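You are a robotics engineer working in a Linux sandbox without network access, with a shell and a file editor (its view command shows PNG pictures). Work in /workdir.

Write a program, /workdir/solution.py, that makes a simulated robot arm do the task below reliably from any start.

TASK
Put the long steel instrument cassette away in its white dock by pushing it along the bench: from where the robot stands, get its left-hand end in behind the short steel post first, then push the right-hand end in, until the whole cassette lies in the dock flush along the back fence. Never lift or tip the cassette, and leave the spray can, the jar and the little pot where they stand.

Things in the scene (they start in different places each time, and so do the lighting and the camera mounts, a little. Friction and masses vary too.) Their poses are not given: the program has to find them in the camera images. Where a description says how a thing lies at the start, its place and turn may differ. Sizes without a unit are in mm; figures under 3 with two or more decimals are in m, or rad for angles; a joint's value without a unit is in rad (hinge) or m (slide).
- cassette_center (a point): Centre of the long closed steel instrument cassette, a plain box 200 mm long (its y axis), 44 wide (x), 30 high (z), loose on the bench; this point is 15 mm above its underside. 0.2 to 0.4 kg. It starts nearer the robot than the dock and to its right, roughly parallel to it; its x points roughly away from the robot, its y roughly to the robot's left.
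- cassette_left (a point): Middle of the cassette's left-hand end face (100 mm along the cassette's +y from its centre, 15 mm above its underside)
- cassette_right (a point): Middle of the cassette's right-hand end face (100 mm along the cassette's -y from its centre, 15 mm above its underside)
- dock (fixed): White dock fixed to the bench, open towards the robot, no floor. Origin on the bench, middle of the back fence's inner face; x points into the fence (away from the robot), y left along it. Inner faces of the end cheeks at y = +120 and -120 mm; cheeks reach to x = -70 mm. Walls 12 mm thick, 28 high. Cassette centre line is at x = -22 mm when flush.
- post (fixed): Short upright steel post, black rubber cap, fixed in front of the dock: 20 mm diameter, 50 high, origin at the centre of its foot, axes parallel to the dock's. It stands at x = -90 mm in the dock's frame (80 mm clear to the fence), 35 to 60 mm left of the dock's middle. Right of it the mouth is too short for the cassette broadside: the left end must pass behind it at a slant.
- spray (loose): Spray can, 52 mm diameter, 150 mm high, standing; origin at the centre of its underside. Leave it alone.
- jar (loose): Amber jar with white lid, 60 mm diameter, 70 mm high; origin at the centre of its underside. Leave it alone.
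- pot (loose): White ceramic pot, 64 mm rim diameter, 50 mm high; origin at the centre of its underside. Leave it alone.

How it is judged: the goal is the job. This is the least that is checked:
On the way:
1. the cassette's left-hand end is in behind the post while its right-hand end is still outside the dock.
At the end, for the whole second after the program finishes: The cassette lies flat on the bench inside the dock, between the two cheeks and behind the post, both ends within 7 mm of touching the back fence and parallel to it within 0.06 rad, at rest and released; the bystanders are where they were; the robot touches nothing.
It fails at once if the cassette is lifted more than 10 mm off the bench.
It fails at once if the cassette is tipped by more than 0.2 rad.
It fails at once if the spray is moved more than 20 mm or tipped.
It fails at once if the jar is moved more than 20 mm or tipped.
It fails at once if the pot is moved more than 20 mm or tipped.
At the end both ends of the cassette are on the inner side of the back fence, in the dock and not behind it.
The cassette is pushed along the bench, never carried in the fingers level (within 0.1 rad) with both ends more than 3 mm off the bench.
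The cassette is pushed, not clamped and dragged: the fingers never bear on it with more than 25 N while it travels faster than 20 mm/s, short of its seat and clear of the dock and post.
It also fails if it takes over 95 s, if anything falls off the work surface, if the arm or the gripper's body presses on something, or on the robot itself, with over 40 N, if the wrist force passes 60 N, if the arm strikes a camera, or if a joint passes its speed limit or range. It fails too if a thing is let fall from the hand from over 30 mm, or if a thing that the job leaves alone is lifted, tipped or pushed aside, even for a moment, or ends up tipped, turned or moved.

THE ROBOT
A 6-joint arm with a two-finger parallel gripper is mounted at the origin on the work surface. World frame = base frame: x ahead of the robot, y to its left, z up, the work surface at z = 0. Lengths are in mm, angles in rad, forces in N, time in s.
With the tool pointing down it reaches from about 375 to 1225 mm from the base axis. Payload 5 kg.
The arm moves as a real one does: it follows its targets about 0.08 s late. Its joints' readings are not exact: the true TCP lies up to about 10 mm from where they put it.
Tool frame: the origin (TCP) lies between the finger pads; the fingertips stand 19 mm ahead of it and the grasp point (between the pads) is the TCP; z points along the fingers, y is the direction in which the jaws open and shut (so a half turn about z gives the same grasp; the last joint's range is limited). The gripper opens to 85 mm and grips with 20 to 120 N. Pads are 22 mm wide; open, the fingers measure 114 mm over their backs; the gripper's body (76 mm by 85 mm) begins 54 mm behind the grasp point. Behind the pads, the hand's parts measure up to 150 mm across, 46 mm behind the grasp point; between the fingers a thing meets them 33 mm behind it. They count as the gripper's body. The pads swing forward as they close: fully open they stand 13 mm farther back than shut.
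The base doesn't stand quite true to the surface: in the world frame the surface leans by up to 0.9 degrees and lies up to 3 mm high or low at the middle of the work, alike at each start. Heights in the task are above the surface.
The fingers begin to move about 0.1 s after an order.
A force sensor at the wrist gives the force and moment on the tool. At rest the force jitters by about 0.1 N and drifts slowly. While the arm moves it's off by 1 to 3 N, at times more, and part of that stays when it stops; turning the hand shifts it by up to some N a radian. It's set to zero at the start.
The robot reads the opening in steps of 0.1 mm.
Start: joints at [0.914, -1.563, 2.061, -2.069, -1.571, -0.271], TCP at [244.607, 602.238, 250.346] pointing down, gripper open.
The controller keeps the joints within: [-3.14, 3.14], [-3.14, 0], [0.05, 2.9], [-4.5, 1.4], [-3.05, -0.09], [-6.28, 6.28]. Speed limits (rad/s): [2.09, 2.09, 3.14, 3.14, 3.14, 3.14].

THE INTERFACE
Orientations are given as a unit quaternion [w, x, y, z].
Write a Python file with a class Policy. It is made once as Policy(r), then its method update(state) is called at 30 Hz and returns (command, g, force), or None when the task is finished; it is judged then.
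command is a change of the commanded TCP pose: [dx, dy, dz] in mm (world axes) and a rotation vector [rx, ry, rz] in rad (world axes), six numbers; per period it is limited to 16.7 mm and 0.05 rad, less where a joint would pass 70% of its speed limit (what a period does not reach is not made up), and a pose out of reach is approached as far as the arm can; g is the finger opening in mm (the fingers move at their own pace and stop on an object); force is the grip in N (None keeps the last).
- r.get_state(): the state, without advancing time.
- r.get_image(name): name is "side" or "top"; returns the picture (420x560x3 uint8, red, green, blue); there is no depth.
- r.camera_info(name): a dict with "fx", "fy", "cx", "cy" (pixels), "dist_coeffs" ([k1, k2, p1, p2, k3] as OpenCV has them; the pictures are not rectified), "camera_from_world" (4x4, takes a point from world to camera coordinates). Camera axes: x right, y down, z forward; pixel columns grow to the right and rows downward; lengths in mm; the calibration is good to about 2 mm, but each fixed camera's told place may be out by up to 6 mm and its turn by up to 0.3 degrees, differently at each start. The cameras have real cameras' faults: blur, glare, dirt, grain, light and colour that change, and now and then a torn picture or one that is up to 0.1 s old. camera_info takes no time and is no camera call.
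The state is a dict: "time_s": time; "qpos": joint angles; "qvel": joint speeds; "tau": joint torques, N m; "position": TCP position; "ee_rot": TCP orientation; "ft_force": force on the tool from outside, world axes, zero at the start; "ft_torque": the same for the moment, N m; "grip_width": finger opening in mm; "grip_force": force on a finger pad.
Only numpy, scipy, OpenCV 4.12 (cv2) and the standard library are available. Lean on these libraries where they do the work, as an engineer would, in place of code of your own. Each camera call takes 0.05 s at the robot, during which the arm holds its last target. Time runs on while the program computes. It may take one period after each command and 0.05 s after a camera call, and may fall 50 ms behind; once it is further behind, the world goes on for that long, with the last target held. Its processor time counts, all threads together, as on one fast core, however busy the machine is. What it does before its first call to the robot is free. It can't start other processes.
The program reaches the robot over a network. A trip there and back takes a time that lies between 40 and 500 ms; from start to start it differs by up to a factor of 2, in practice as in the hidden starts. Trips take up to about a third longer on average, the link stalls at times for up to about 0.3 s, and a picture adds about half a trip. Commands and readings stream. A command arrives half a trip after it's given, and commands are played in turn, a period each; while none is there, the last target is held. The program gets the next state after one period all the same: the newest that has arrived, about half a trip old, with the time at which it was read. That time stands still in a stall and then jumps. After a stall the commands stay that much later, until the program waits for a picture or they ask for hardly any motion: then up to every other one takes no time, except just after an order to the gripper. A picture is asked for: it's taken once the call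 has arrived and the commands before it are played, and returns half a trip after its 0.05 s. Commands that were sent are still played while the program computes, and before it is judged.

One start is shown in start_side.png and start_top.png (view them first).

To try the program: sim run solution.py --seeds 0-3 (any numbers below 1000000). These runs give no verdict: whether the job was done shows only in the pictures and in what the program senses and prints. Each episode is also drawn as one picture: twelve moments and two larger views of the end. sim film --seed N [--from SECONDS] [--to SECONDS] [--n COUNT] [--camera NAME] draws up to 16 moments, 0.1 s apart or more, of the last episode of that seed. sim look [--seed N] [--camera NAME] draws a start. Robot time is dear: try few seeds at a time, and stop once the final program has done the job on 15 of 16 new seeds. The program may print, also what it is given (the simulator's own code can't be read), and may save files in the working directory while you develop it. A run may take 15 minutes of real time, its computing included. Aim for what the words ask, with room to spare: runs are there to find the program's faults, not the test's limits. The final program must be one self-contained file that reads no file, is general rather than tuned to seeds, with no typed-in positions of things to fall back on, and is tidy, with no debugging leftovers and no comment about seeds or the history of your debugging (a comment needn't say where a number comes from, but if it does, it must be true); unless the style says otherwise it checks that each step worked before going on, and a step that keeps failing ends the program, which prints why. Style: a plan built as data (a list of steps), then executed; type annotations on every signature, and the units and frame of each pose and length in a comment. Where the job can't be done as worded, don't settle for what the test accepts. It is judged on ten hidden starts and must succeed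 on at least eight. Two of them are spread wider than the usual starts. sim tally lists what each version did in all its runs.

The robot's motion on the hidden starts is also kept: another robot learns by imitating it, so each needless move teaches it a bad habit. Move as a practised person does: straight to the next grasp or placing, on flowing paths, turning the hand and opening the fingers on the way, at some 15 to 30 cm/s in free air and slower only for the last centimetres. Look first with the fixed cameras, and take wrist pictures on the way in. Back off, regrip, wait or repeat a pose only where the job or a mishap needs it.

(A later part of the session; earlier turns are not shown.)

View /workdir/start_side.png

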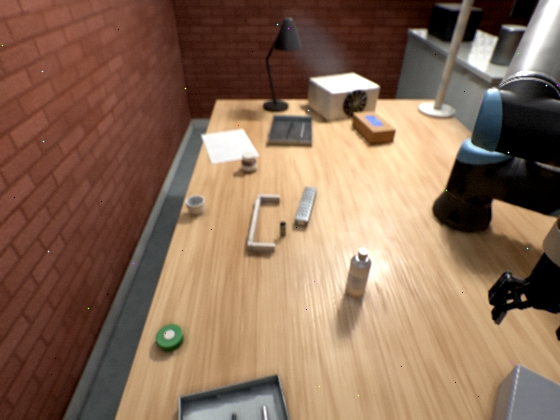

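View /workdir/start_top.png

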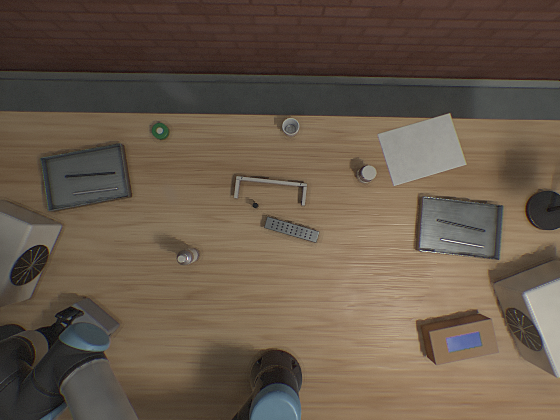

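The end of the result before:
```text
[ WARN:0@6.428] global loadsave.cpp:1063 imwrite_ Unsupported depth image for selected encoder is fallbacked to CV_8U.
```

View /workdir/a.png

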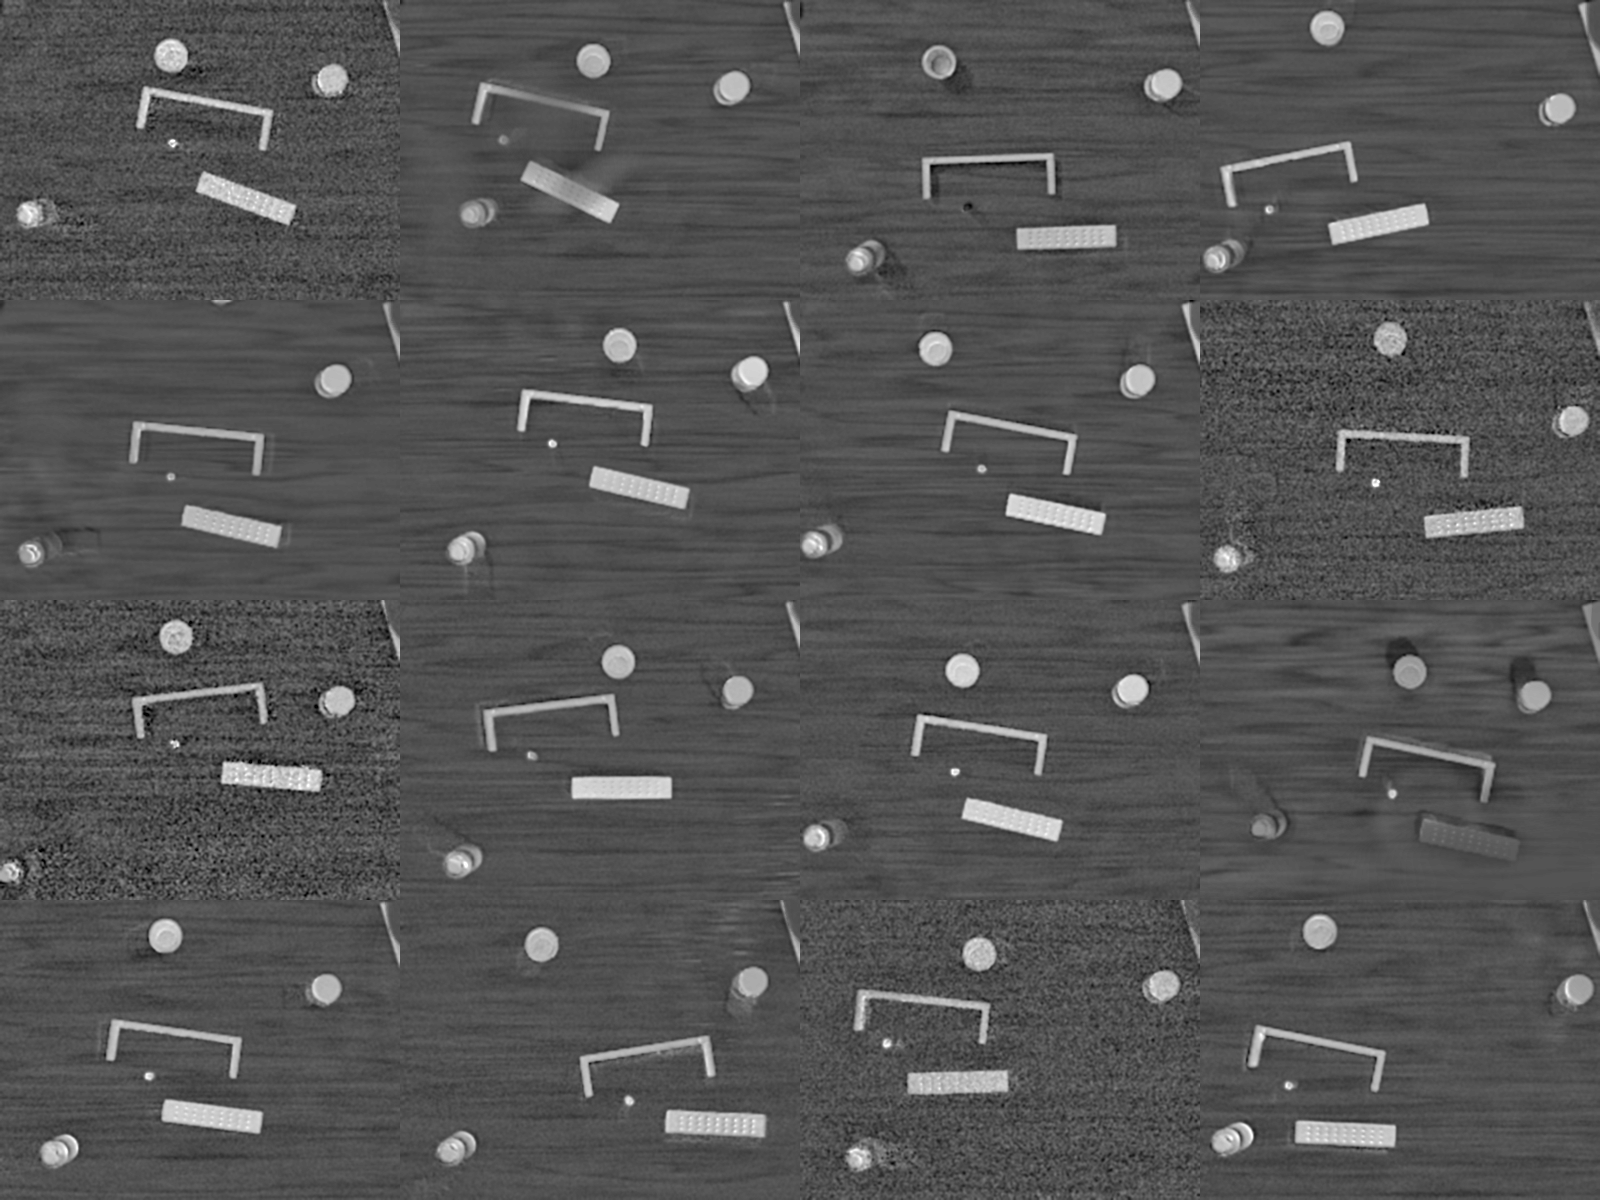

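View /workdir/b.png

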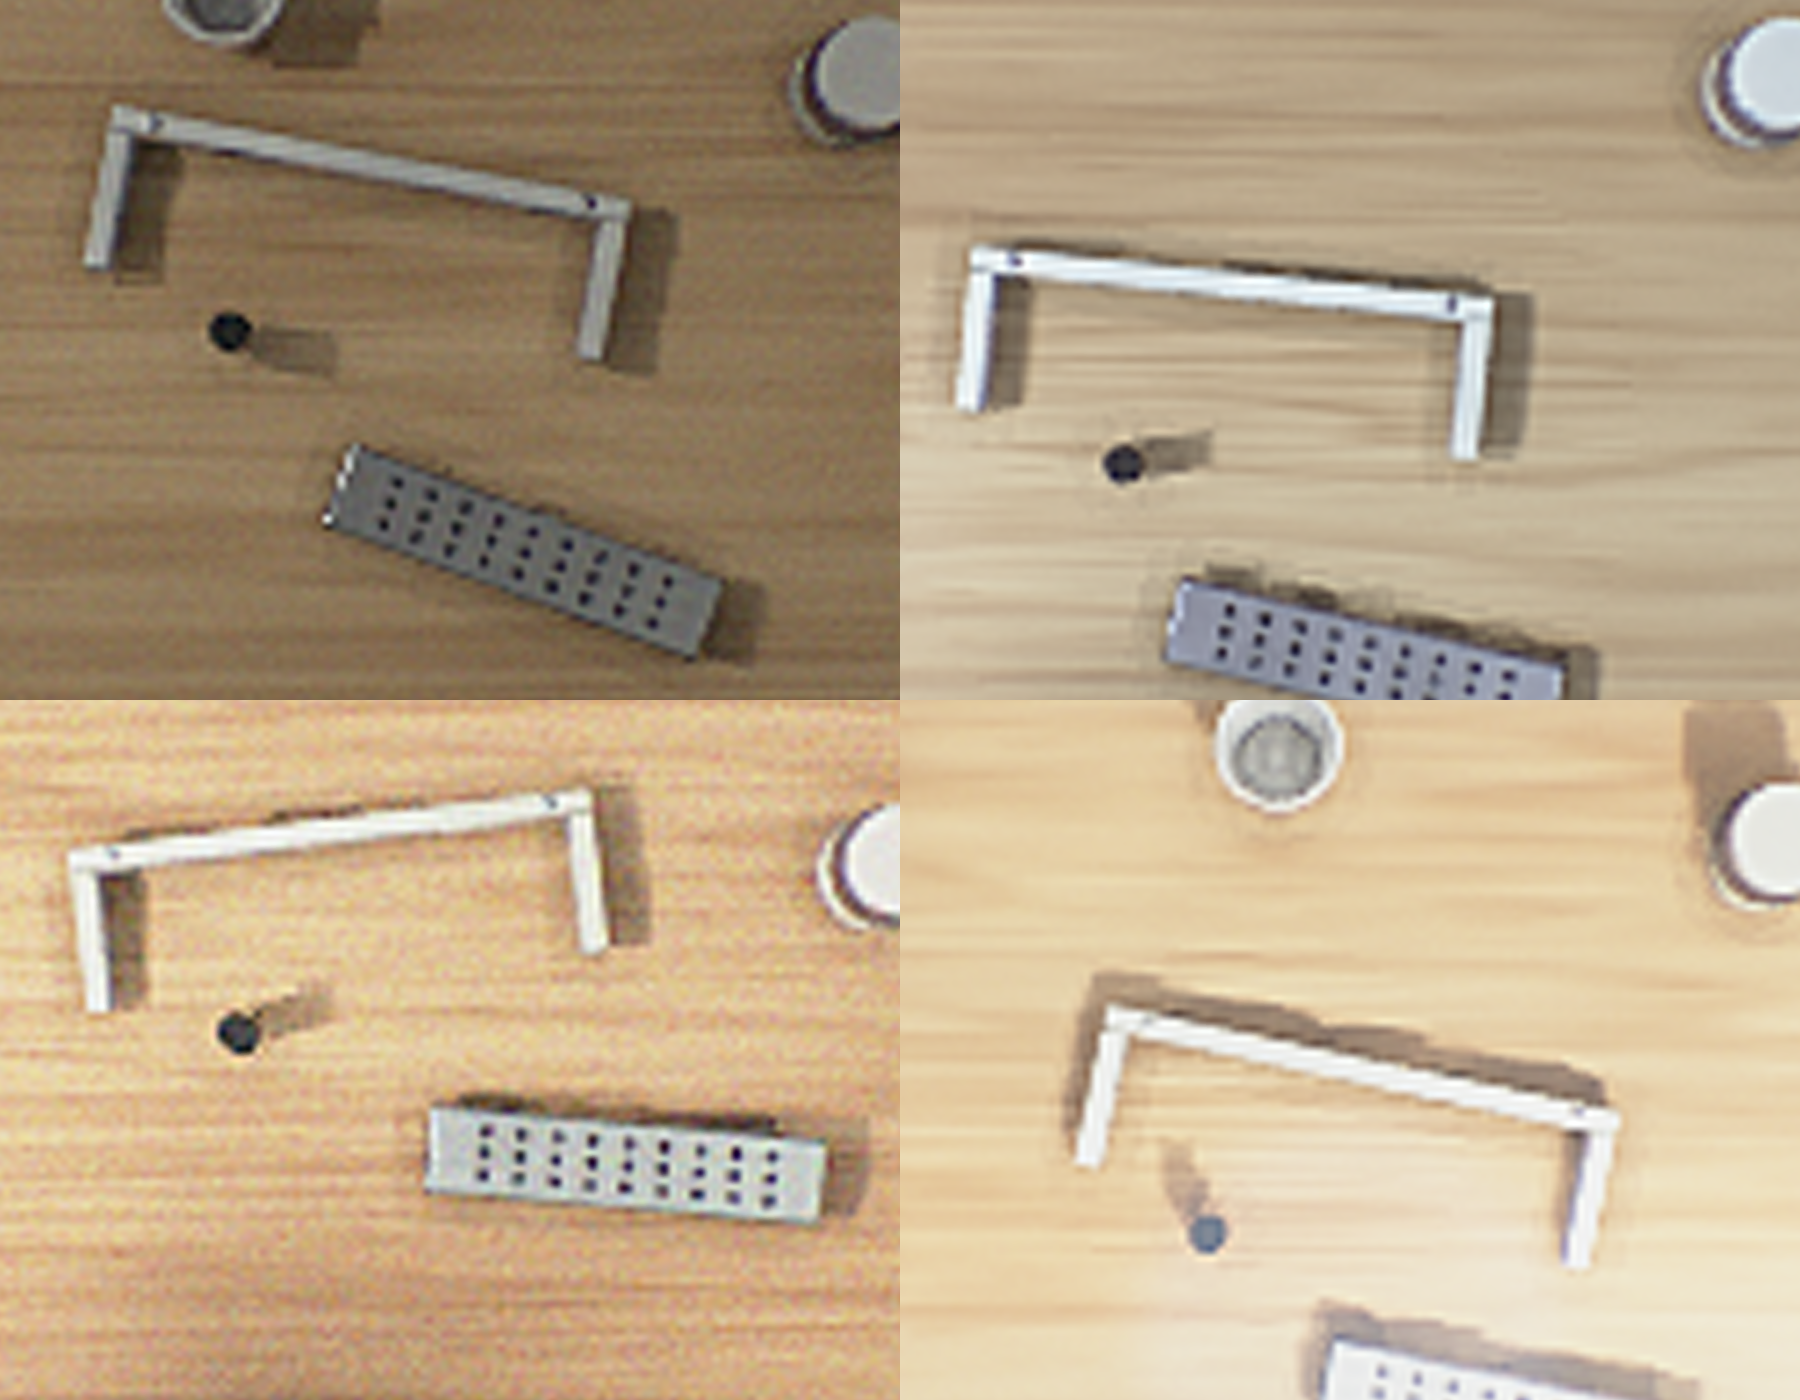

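```bash
cd /workdir; cat > vis.py <<'E'
from __future__ import annotations
import cv2, numpy as np
from scipy import ndimage, optimize
cv2.setNumThreads(1)
Array=np.ndarray
CAS=np.array([[22,100],[-22,100],[-22,-100],[22,-100]],float)
DOCK=np.array([[12,132],[-70,132],[-70,120],[0,120],[0,-120],[-70,-120],[-70,-132],[12,-132]],float)
def place(pose,pts):
    c,s=np.cos(pose[...,2,None]),np.sin(pose[...,2,None])
    return np.stack([pose[...,0,None]+c*pts[...,0]-s*pts[...,1],pose[...,1,None]+s*pts[...,0]+c*pts[...,1]],-1)
def rel(a,b):
    d=b-a;c,s=np.cos(a[2]),np.sin(a[2]);return np.array([c*d[0]+s*d[1],-s*d[0]+c*d[1],d[2]])
def outline(poly,step):
    P=[];N=[]
    for a,b in zip(poly,np.roll(poly,-1,0)):
        L=np.linalg.norm(b-a);n=max(1,int(L/step));t=(np.arange(n)+.5)/n
        P.append(a+t[:,None]*(b-a));N.append(np.tile([(b-a)[1]/L,-(b-a)[0]/L],(n,1)))
    return np.vstack(P),np.vstack(N)
class View:
    X0,Y0,RES,W,H,Z=300,-420,2.,330,420,29
    def __init__(s,img,I):
        M=I['camera_from_world'];K=np.array([[I['fx'],0,I['cx']],[0,I['fy'],I['cy']],[0,0,1]])
        s.eye=-M[:3,:3].T@M[:3,3]
        H=M[:3]@np.array([[s.RES,0,s.X0],[0,s.RES,s.Y0],[0,0,s.Z],[0,0,1]])
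        a,b=cv2.initUndistortRectifyMap(K,I['dist_coeffs'],np.linalg.inv(H),np.eye(3),(s.W,s.H),cv2.CV_32FC1)
        s.rgb=r=cv2.GaussianBlur(cv2.remap(img.astype(np.float32),a,b,cv2.INTER_LINEAR),(0,0),1)
        s.grey=np.log((r[...,2]+10)/(r[...,0]+10)); s.lum=np.log(r.mean(2)+10)
    def flat(s,p,z):
        return s.eye[:2]+(p-s.eye[:2])*((s.eye[2]-s.Z)/(s.eye[2]-np.asarray(z)))[...,None]
    def px(s,p): return (p-[s.X0,s.Y0])/s.RES
    def sample(s,im,p):
        q=s.px(p);return ndimage.map_coordinates(im,[q[...,1],q[...,0]],order=1,mode='nearest')
    def search(s,poly,yaws,allowed=None):
        g=cv2.resize(s.grey,None,fx=.5,fy=.5,interpolation=cv2.INTER_AREA);R=40;best=(-1,None)
        g=cv2.copyMakeBorder(g,R,R,R,R,cv2.BORDER_REPLICATE)
        for y in yaws:
            t=np.zeros((2*R+1,)*2,np.uint8)
            cv2.fillPoly(t,[np.round((place(np.array([0,0,y]),poly)/4+R)*16).astype(np.int32)],1,shift=4)
            m=cv2.dilate(t,np.ones((7,7),np.uint8))
            sc=np.nan_to_num(cv2.matchTemplate(g,t.astype(np.float32),cv2.TM_CCOEFF_NORMED,mask=m),posinf=0,neginf=0)
            _,v,_,l=cv2.minMaxLoc(sc)
            if v>best[0]:best=(v,np.array([s.X0+1+4*l[0],s.Y0+1+4*l[1],y]))
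        return best
    def refine(s,poly,h,pose):
        P,N=outline(poly,4)
        p=place(pose,P);n=place(pose*[0,0,1],N)
        z=np.where(((s.eye[:2]-p)*n).sum(1)>0,0,h)
        def con(q):
            p=s.flat(place(q,P),z)
            return s.sample(s.grey,p-2.5*n)-s.sample(s.grey,p+2.5*n)
        sc=np.array([1,1,.01])
        r=optimize.minimize(lambda d:-con(pose+d*sc).mean(),np.zeros(3),method='Nelder-Mead',options=dict(initial_simplex=np.vstack([np.zeros(3),3*np.eye(3)]),xatol=.1,fatol=1))
        q=pose+r.x*sc;c=con(q)
        return q,c.mean(),(c>0.3*c.mean()).mean()
    def post(s,dock):
        ys=np.arange(25,71.);a=np.linspace(0,2*np.pi,16,endpoint=False);ring=np.c_[np.cos(a),np.sin(a)]
        c=s.flat(place(dock,np.c_[np.full(len(ys),-90),ys]),50)[:,None]
        v=np.median(s.sample(s.lum,c+14*ring),1)-s.sample(s.lum,c+6*ring).mean(1)
        return ys[v.argmax()],v.max()
if __name__=='__main__':
    import pickle,glob,time
    np.set_printoptions(precision=2,suppress=True,linewidth=200)
    for f in sorted(glob.glob('data/p_*.pkl')):
        d=pickle.load(open(f,'rb'));t=time.time()
        v=View(d['top'][0],d['info']['top'])
        a,D=v.search(DOCK,np.arange(-.6,.61,.06));b,C=v.search(CAS,np.arange(-.8,.81,.08))
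        D,c1,f1=v.refine(DOCK,28,D);C,c2,f2=v.refine(CAS,30,C);p=v.post(D);t=time.time()-t
        w=View(d['side'][0],d['info']['side'])
        D2,c3,f3=w.refine(DOCK,28,D);C2,c4,f4=w.refine(CAS,30,C+(D2-D))
        print(D,rel(D,C),np.array([*p,a,b,c1,f1,c2,f2,t]),'side',D2-D,C2-C,np.array([c3,f3,c4,f4]))
E
python3 vis.py
```

```text
[693.34 -13.84  -0.18] [-171.99 -110.35   -0.17] [52.    0.94  0.85  0.93  0.28  1.    0.29  1.    1.28] side [3.23 4.07 0.  ] [ 4.51 -8.46  0.01] [0.17 0.96 0.11 0.57]
[696.43 114.29  -0.22] [-164.11  -91.06   -0.23] [56.    0.37  0.8   0.9   0.15  1.    0.22  1.    1.08] side [-1.74  3.67  0.01] [ 5.2  10.77  0.04] [0.17 0.96 0.12 0.84]
[577.36  25.51   0.04] [-158.76 -151.7    -0.01] [44.    0.8   0.81  0.89  0.28  1.    0.24  1.    1.03] side [ 1.96  3.02 -0.  ] [ 6.46 15.32 -0.13] [0.19 0.96 0.06 0.59]
[580.92 230.     0.2 ] [-162.88 -157.5     0.01] [44.    0.75  0.84  0.9   0.26  1.    0.3   1.    1.15] side [ 1.36 -8.18 -0.01] [-7.94 -0.65 -0.05] [0.19 0.97 0.09 0.65]
[633.06   4.65  -0.1 ] [-177.51  -84.54   -0.13] [43.    0.89  0.8   0.92  0.22  1.    0.24  1.    0.93] side [ 2.66 -2.04  0.  ] [ 5.84 16.65  0.01] [0.15 0.95 0.12 0.86]
[695.38  27.46  -0.12] [-156.11 -124.82   -0.11] [56.    0.88  0.86  0.93  0.29  1.    0.27  1.    0.96] side [ 4.97  1.23 -0.  ] [  3.92 -10.14   0.02] [0.2  0.95 0.12 0.84]
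[643.72 -22.94  -0.19] [-152.41 -118.52   -0.02] [42.    0.79  0.84  0.9   0.27  1.    0.34  1.    0.93] side [ 3.43 -2.47 -0.  ] [ 2.73 -8.99  0.04] [0.19 0.89 0.18 0.82]
[622.53  -6.05  -0.05] [-159.28 -150.12    0.15] [49.    1.02  0.86  0.89  0.26  1.    0.26  1.    0.93] side [ 0.32  1.05 -0.01] [ -6.77 -22.89  -0.04] [0.14 0.89 0.09 0.72]
[710.1    4.36   0.12] [-178.62 -126.35   -0.21] [57.    0.82  0.84  0.9   0.26  0.99  0.32  0.98  0.93] side [-3.45 13.14  0.01] [ 0.37 28.49  0.01] [0.16 0.95 0.19 0.89]
[685.31 102.68   0.12] [-176.38 -124.4    -0.12] [43.    0.83  0.85  0.92  0.24  1.    0.33  1.    0.93] side [-1.49 -8.18  0.  ] [ -3.33 -11.08   0.01] [0.17 0.87 0.21 0.91]
[640.18  38.33  -0.16] [-166.76  -89.09   -0.08] [36.    0.91  0.82  0.93  0.27  1.    0.3   1.    0.93] side [ 6.66  3.74 -0.  ] [ 9.2  15.86  0.02] [0.17 0.94 0.13 0.84]
[589.68 -59.12  -0.21] [-149.91 -112.65   -0.01] [57.    0.4   0.77  0.78  0.2   1.    0.06  0.98  0.94] side [15.28 -3.67  0.  ] [14.23 -4.31  0.  ] [0.17 0.85 0.1  0.8 ]
[632.02  49.23  -0.14] [-152.65  -95.17    0.01] [38.    0.82  0.8   0.91  0.25  1.    0.31  1.    0.96] side [ 4.11 -9.01  0.  ] [  3.76 -10.34   0.01] [0.15 0.93 0.16 0.89]
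[596.76 -89.79   0.16] [-165.49 -117.18   -0.21] [50.    0.6   0.81  0.89  0.23  1.    0.25  1.    1.03] side [ 5.84 -4.51  0.  ] [  5.25 -17.03  -0.01] [0.13 0.92 0.1  0.8 ]
[697.01 155.19  -0.11] [-152.68  -86.78    0.14] [58.    0.63  0.8   0.89  0.24  1.    0.25  1.    1.13] side [-7.01 -8.93 -0.  ] [-12.54   0.64  -0.  ] [0.23 0.97 0.17 0.84]
[612.07 162.64  -0.2 ] [-166.66  -86.9     0.15] [37.    0.71  0.82  0.88  0.24  1.    0.28  1.    1.13] side [-0.84 -1.85 -0.01] [-1.16 -1.44 -0.01] [0.18 0.91 0.19 0.92]
```

```bash
cd /workdir; sed '/^if __name__/,$d' vis.py > touch.py; cat >> touch.py <<'E'
import pickle,time
from scipy.spatial.transform import Rotation as Rot
class Policy:
    def __init__(s,r): s.r=r;s.g=s.run();s.log=[];s.w=85
    def update(s,st):
        s.st=st
        c=next(s.g,None)
        if c is None: return None
        s.log.append([st['time_s'],*s.p,*st['position'],*st['ft_force'],st['grip_width']])
        return c,s.w,20
    def go(s,p,v=200):
        a=s.p.copy();p=np.array(p,float);n=int(max(np.linalg.norm((p-a)[:3]),abs(p-a)[3]*180)/v*30*1.5)+4
        for t in np.linspace(0,1,n+1)[1:]:
            q=a+(p-a)*t*t*(3-2*t);d=q-s.p;s.p=q;yield [*d[:3],0,0,d[3]]
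    def run(s):
        R=Rot.from_quat(s.st['ee_rot'],scalar_first=True).as_matrix()
        s.p=np.array([*s.st['position'],np.arctan2(R[1,0],R[0,0])])
        v=View(s.r.get_image('top'),s.r.camera_info('top'));_,D=v.search(DOCK,np.arange(-.3,.31,.06));D=v.refine(DOCK,28,D)[0]
        ims=[]
        for i,(pt,w,yaw) in enumerate([((-255,-70),70,0),((-255,-70),24,0),((-200,-320),24,1.1),((-40,-50),24,0)]):
            xy=place(D,np.array([pt],float))[0];s.w=w
            if i!=1: yield from s.go([*xy,220 if i==0 else 90,D[2]+yaw])
            yield from s.go([*xy,19-13*(w/85)**2+14,D[2]+yaw])
            for _ in range(8): yield [0]*6
            ims.append((s.r.get_image('top'),s.r.get_image('side')))
            f0=s.st['ft_force'][2]
            while s.st['ft_force'][2]-f0<4 and s.p[2]>-5:
                s.p[2]-=.2;yield [0,0,-.2,0,0,0]
            z=s.st['position'][2]
            for _ in range(10): yield [0]*6
            print(np.round(xy),w,'trig z %.1f cmd %.1f meas %.1f F %.1f'%(z,s.p[2],s.st['position'][2],s.st['ft_force'][2]-f0),s.st['position'][:2]-s.p[:2],s.st['grip_width'])
            yield from s.go([*xy,40 if i==0 else 90,D[2]+yaw])
        pickle.dump((np.array(s.log),ims),open('/workdir/data/t_%d.pkl'%D[0],'wb'))
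E
sim run touch.py --seeds 0-2; ls . pics
```

```text
seed 0: ran (26.2 s, 0.16 s of it while the program computed)
  peaks (forces smoothed over 0.04 s; joint_speed as a share of its limit): {'wrist_N': 56.01, 'joint_speed': 0.39}
  printed:
    [432. 101.] 70 trig z 13.9 cmd 13.2 meas 13.6 F 35.0 [0.20626208 0.08095279] 70.006
    [432. 101.] 24 trig z 21.3 cmd 20.6 meas 21.1 F 49.5 [0.19712501 0.04571873] 23.998
    [ 432. -155.] 24 trig z 19.0 cmd 18.2 meas 18.7 F 37.9 [ 0.27581314 -0.239147  ] 23.998
    [647.  74.] 24 trig z 24.3 cmd 23.6 meas 24.1 F 21.5 [0.13439472 0.05584863] 23.998
seed 1: stopped at 8.48 s: the force at the wrist passed 60 N (8.48 s, 0.23 s of it while the program computed)
  peaks (forces smoothed over 0.04 s; joint_speed as a share of its limit): {'wrist_N': 61.48, 'joint_speed': 0.23}
seed 2: ran (28.19 s, 0.37 s of it while the program computed)
  peaks (forces smoothed over 0.04 s; joint_speed as a share of its limit): {'wrist_N': 58.1, 'joint_speed': 0.36}
  printed:
    [430. -36.] 70 trig z 12.3 cmd 11.6 meas 11.9 F 37.8 [ 0.18250306 -0.00397203] 70.006
    [430. -36.] 24 trig z 19.9 cmd 19.2 meas 19.6 F 51.9 [ 0.13462162 -0.05635979] 23.998
    [ 439. -292.] 24 trig z 18.2 cmd 17.6 meas 18.0 F 23.9 [ 0.18958751 -0.19063352] 23.998
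    [645. -56.] 24 trig z 22.9 cmd 22.2 meas 22.8 F 24.6 [0.11336795 0.00233821] 23.998
seed 0 drawn, picture: /workdir/pics/film_19_0.png
seed 1 drawn, picture: /workdir/pics/film_19_1.png
seed 2 drawn, picture: /workdir/pics/film_19_2.png
3 run
.:
a.png
b.png
data
m_side.png
m_top.png
pics
probe.py
start_side.png
start_top.png
touch.py
v2.py
view.py
vis.py

pics:
film_19_0.png
film_19_1.png
film_19_2.png
```

```bash
cd /workdir; cat > v3.py <<'E'
import pickle,glob,cv2,numpy as np
R=[]
for f in sorted(glob.glob('data/t_*.pkl')):
    L,ims=pickle.load(open(f,'rb'))
    R.append(np.hstack([cv2.resize(t[130:290,200:400,::-1],None,fx=2.4,fy=2.4,interpolation=cv2.INTER_CUBIC) for t,s in ims]))
    R.append(np.hstack([cv2.resize(s[110:270,200:400,::-1],None,fx=2.4,fy=2.4,interpolation=cv2.INTER_CUBIC) for t,s in ims]))
cv2.imwrite('a.png',np.vstack(R))
np.set_printoptions(precision=2,suppress=True,linewidth=200)
print(L[:260:5])
i=np.argmax(L[:,10]>4);print(L[i-5:i+14])
E
python3 v3.py
```

View /workdir/a.png

```text
[[  0.   244.64 602.14 250.34   1.18 244.61 602.24 250.34   0.     0.     0.    85.34]
 [  0.42 245.88 598.83 250.14   1.18 244.76 601.89 250.33  -0.21   0.22   0.01  84.06]
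 [  0.59 248.78 591.11 249.67   1.15 246.13 598.19 250.1   -0.54   0.64  -0.65  70.01]
 [  0.76 253.18 579.36 248.96   1.12 249.16 590.13 249.62  -0.76  -0.03   0.18  70.01]
 [  0.93 258.93 563.99 248.03   1.08 253.68 578.08 248.89   0.09   0.14  -0.56  70.01]
 [  1.09 265.9  545.39 246.9    1.03 259.53 562.41 247.91   0.11   0.3   -0.03  70.01]
 [  1.26 273.94 523.94 245.6    0.97 266.62 543.58 246.81   0.21   0.17   0.03  70.01]
 [  1.43 282.89 500.06 244.16   0.9  274.74 521.93 245.51   0.66  -0.01  -0.76  70.01]
 [  1.59 292.6  474.12 242.59   0.83 283.77 497.87 244.05   0.54   0.46   0.19  70.01]
 [  1.76 302.94 446.53 240.92   0.75 293.53 471.77 242.47   0.85   0.05  -0.67  70.01]
 [  1.93 313.75 417.68 239.17   0.67 303.93 444.09 240.8    2.02  -0.09  -0.24  70.01]
 [  2.09 324.88 387.96 237.37   0.58 314.77 415.16 239.05   1.43  -0.44  -0.35  70.01]
 [  2.26 336.19 357.76 235.54   0.5  325.93 385.4  237.25   1.82  -0.46   0.33  70.01]
 [  2.42 347.53 327.49 233.71   0.42 337.24 355.2  235.42   1.75  -0.88  -0.52  70.01]
 [  2.59 358.76 297.53 231.89   0.33 348.62 324.98 233.65   1.39  -1.25  -0.17  70.01]
 [  2.76 369.71 268.29 230.12   0.25 359.77 295.07 231.77   2.78  -0.63  -0.81  70.01]
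 [  2.92 380.26 240.14 228.42   0.17 370.69 265.91 230.     3.04  -1.87  -0.38  70.01]
 [  3.09 390.24 213.5  226.8    0.1  381.18 237.9  228.3    2.34  -0.99   0.09  70.01]
 [  3.26 399.51 188.74 225.3    0.03 391.09 211.41 226.69   2.8   -1.91  -0.03  70.01]
 [  3.42 407.93 166.28 223.94  -0.04 400.28 186.85 225.2    2.18  -2.6    0.14  70.01]
 [  3.59 415.34 146.49 222.74  -0.09 408.61 164.61 223.85   2.39  -2.29  -0.28  70.01]
 [  3.76 421.6  129.78 221.73  -0.14 415.91 145.08 222.67   2.79  -2.96   0.21  70.01]
 [  3.92 426.56 116.54 220.93  -0.18 422.06 128.65 221.67   2.15  -2.74  -0.34  70.01]
 [  4.09 430.08 107.16 220.36  -0.2  426.89 115.73 220.89   2.64  -3.1   -0.09  70.01]
 [  4.26 432.   102.03 220.05  -0.22 430.26 106.7  220.34   3.01  -3.71   0.01  70.01]
 [  4.42 432.32 101.17 219.01  -0.22 432.03 101.97 220.05   2.4   -3.17  -0.26  70.01]
 [  4.59 432.32 101.17 208.72  -0.22 432.45 101.15 218.22   2.65  -3.06   0.32  70.01]
 [  4.76 432.32 101.17 189.4   -0.22 432.49 101.14 207.22   2.54  -3.43   0.21  70.01]
 [  4.92 432.32 101.17 163.71  -0.22 432.49 101.15 187.32   2.69  -2.88   0.41  70.01]
 [  5.09 432.32 101.17 134.3   -0.22 432.49 101.15 161.26   2.22  -2.99  -0.56  70.01]
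 [  5.26 432.32 101.17 103.83  -0.22 432.48 101.15 131.71   2.72  -3.65   0.32  70.01]
 [  5.42 432.32 101.17  74.95  -0.22 432.44 101.16 101.33   2.33  -3.11  -0.39  70.01]
 [  5.59 432.32 101.17  50.32  -0.22 432.37 101.16  72.77   1.79  -2.75   0.03  70.01]
 [  5.76 432.32 101.17  32.6   -0.22 432.29 101.17  48.7    2.51  -3.28  -0.46  70.01]
 [  5.92 432.32 101.17  24.43  -0.22 432.23 101.17  31.76   2.85  -3.1   -0.09  70.01]
 [  6.09 432.32 101.17  24.18  -0.22 432.16 101.18  24.56   2.67  -2.89  -0.83  70.01]
 [  6.26 432.32 101.17  23.98  -0.22 432.29 101.17  24.15   2.6   -2.93  -0.32  70.01]
 [  6.67 432.32 101.17  22.98  -0.22 432.34 101.17  23.88   2.53  -2.83   0.    70.01]
 [  6.84 432.32 101.17  21.98  -0.22 432.32 101.17  22.9    2.39  -2.85  -0.27  70.01]
 [  7.01 432.32 101.17  20.98  -0.22 432.32 101.17  21.9    2.35  -3.09  -0.03  70.01]
 [  7.17 432.32 101.17  19.98  -0.22 432.32 101.17  20.9    2.27  -2.73  -0.09  70.01]
 [  7.34 432.32 101.17  18.98  -0.22 432.32 101.17  19.9    2.66  -3.24  -0.17  70.01]
 [  7.51 432.32 101.17  17.98  -0.22 432.32 101.17  18.9    2.6   -2.89  -0.23  70.01]
 [  7.67 432.32 101.17  16.98  -0.22 432.32 101.17  17.9    2.65  -2.89  -0.09  70.01]
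 [  7.84 432.32 101.17  15.98  -0.22 432.32 101.17  16.9    2.82  -2.95   0.    70.01]
 [  8.01 432.32 101.17  14.98  -0.22 432.32 101.17  15.9    2.57  -3.09   0.06  70.01]
 [  8.18 432.32 101.17  13.98  -0.22 432.32 101.17  14.9    2.68  -2.85   0.02  70.01]
 [  8.34 432.32 101.17  13.18  -0.22 432.34 101.17  13.91   0.91  -2.88   5.54  70.01]
 [  8.51 432.32 101.17  13.18  -0.22 432.53 101.25  13.54 -13.48  -3.27  35.95  70.01]
 [  8.68 432.32 101.17  13.93  -0.22 432.53 101.25  13.55 -13.18  -3.48  34.72  70.01]
 [  8.84 432.32 101.17  30.56  -0.22 432.18 101.19  15.6    2.31  -3.01  -1.36  70.01]
 [  9.01 432.32 101.17  39.16  -0.22 432.29 101.17  31.77   2.36  -3.25   0.73  70.01]]
[[  8.18 432.32 101.17  13.98  -0.22 432.32 101.17  14.9    2.68  -2.85   0.02  70.01]
 [  8.21 432.32 101.17  13.78  -0.22 432.32 101.17  14.7    2.52  -2.95   0.27  70.01]
 [  8.24 432.32 101.17  13.58  -0.22 432.32 101.17  14.5    2.52  -3.06   0.24  70.01]
 [  8.28 432.32 101.17  13.38  -0.22 432.32 101.17  14.3    2.66  -3.    -0.01  70.01]
 [  8.31 432.32 101.17  13.18  -0.22 432.32 101.17  14.1    2.39  -3.17   0.23  70.01]
 [  8.34 432.32 101.17  13.18  -0.22 432.34 101.17  13.91   0.91  -2.88   5.54  70.01]
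 [  8.38 432.32 101.17  13.18  -0.22 432.4  101.19  13.77  -3.67  -2.76  15.08  70.01]
 [  8.41 432.32 101.17  13.18  -0.22 432.45 101.22  13.64  -8.68  -2.84  26.25  70.01]
 [  8.44 432.32 101.17  13.18  -0.22 432.5  101.23  13.57 -12.05  -2.93  33.05  70.01]
 [  8.47 432.32 101.17  13.18  -0.22 432.52 101.25  13.54 -13.21  -3.28  35.77  70.01]
 [  8.51 432.32 101.17  13.18  -0.22 432.53 101.25  13.54 -13.48  -3.27  35.95  70.01]
 [  8.54 432.32 101.17  13.18  -0.22 432.53 101.25  13.54 -13.34  -3.37  35.88  70.01]
 [  8.57 432.32 101.17  13.18  -0.22 432.53 101.25  13.55 -13.35  -3.52  35.4   70.01]
 [  8.61 432.32 101.17  13.18  -0.22 432.53 101.25  13.55 -13.3   -3.5   35.16  70.01]
 [  8.64 432.32 101.17  13.18  -0.22 432.52 101.25  13.55 -13.33  -3.46  34.94  70.01]
 [  8.68 432.32 101.17  13.93  -0.22 432.53 101.25  13.55 -13.18  -3.48  34.72  70.01]
 [  8.71 432.32 101.17  15.97  -0.22 432.53 101.25  13.55 -13.02  -3.55  34.73  70.01]
 [  8.74 432.32 101.17  18.98  -0.22 432.52 101.25  13.56 -12.96  -3.53  34.47  70.01]
 [  8.78 432.32 101.17  22.62  -0.22 432.46 101.25  13.69  -8.11  -3.96  22.53  70.01]]
```

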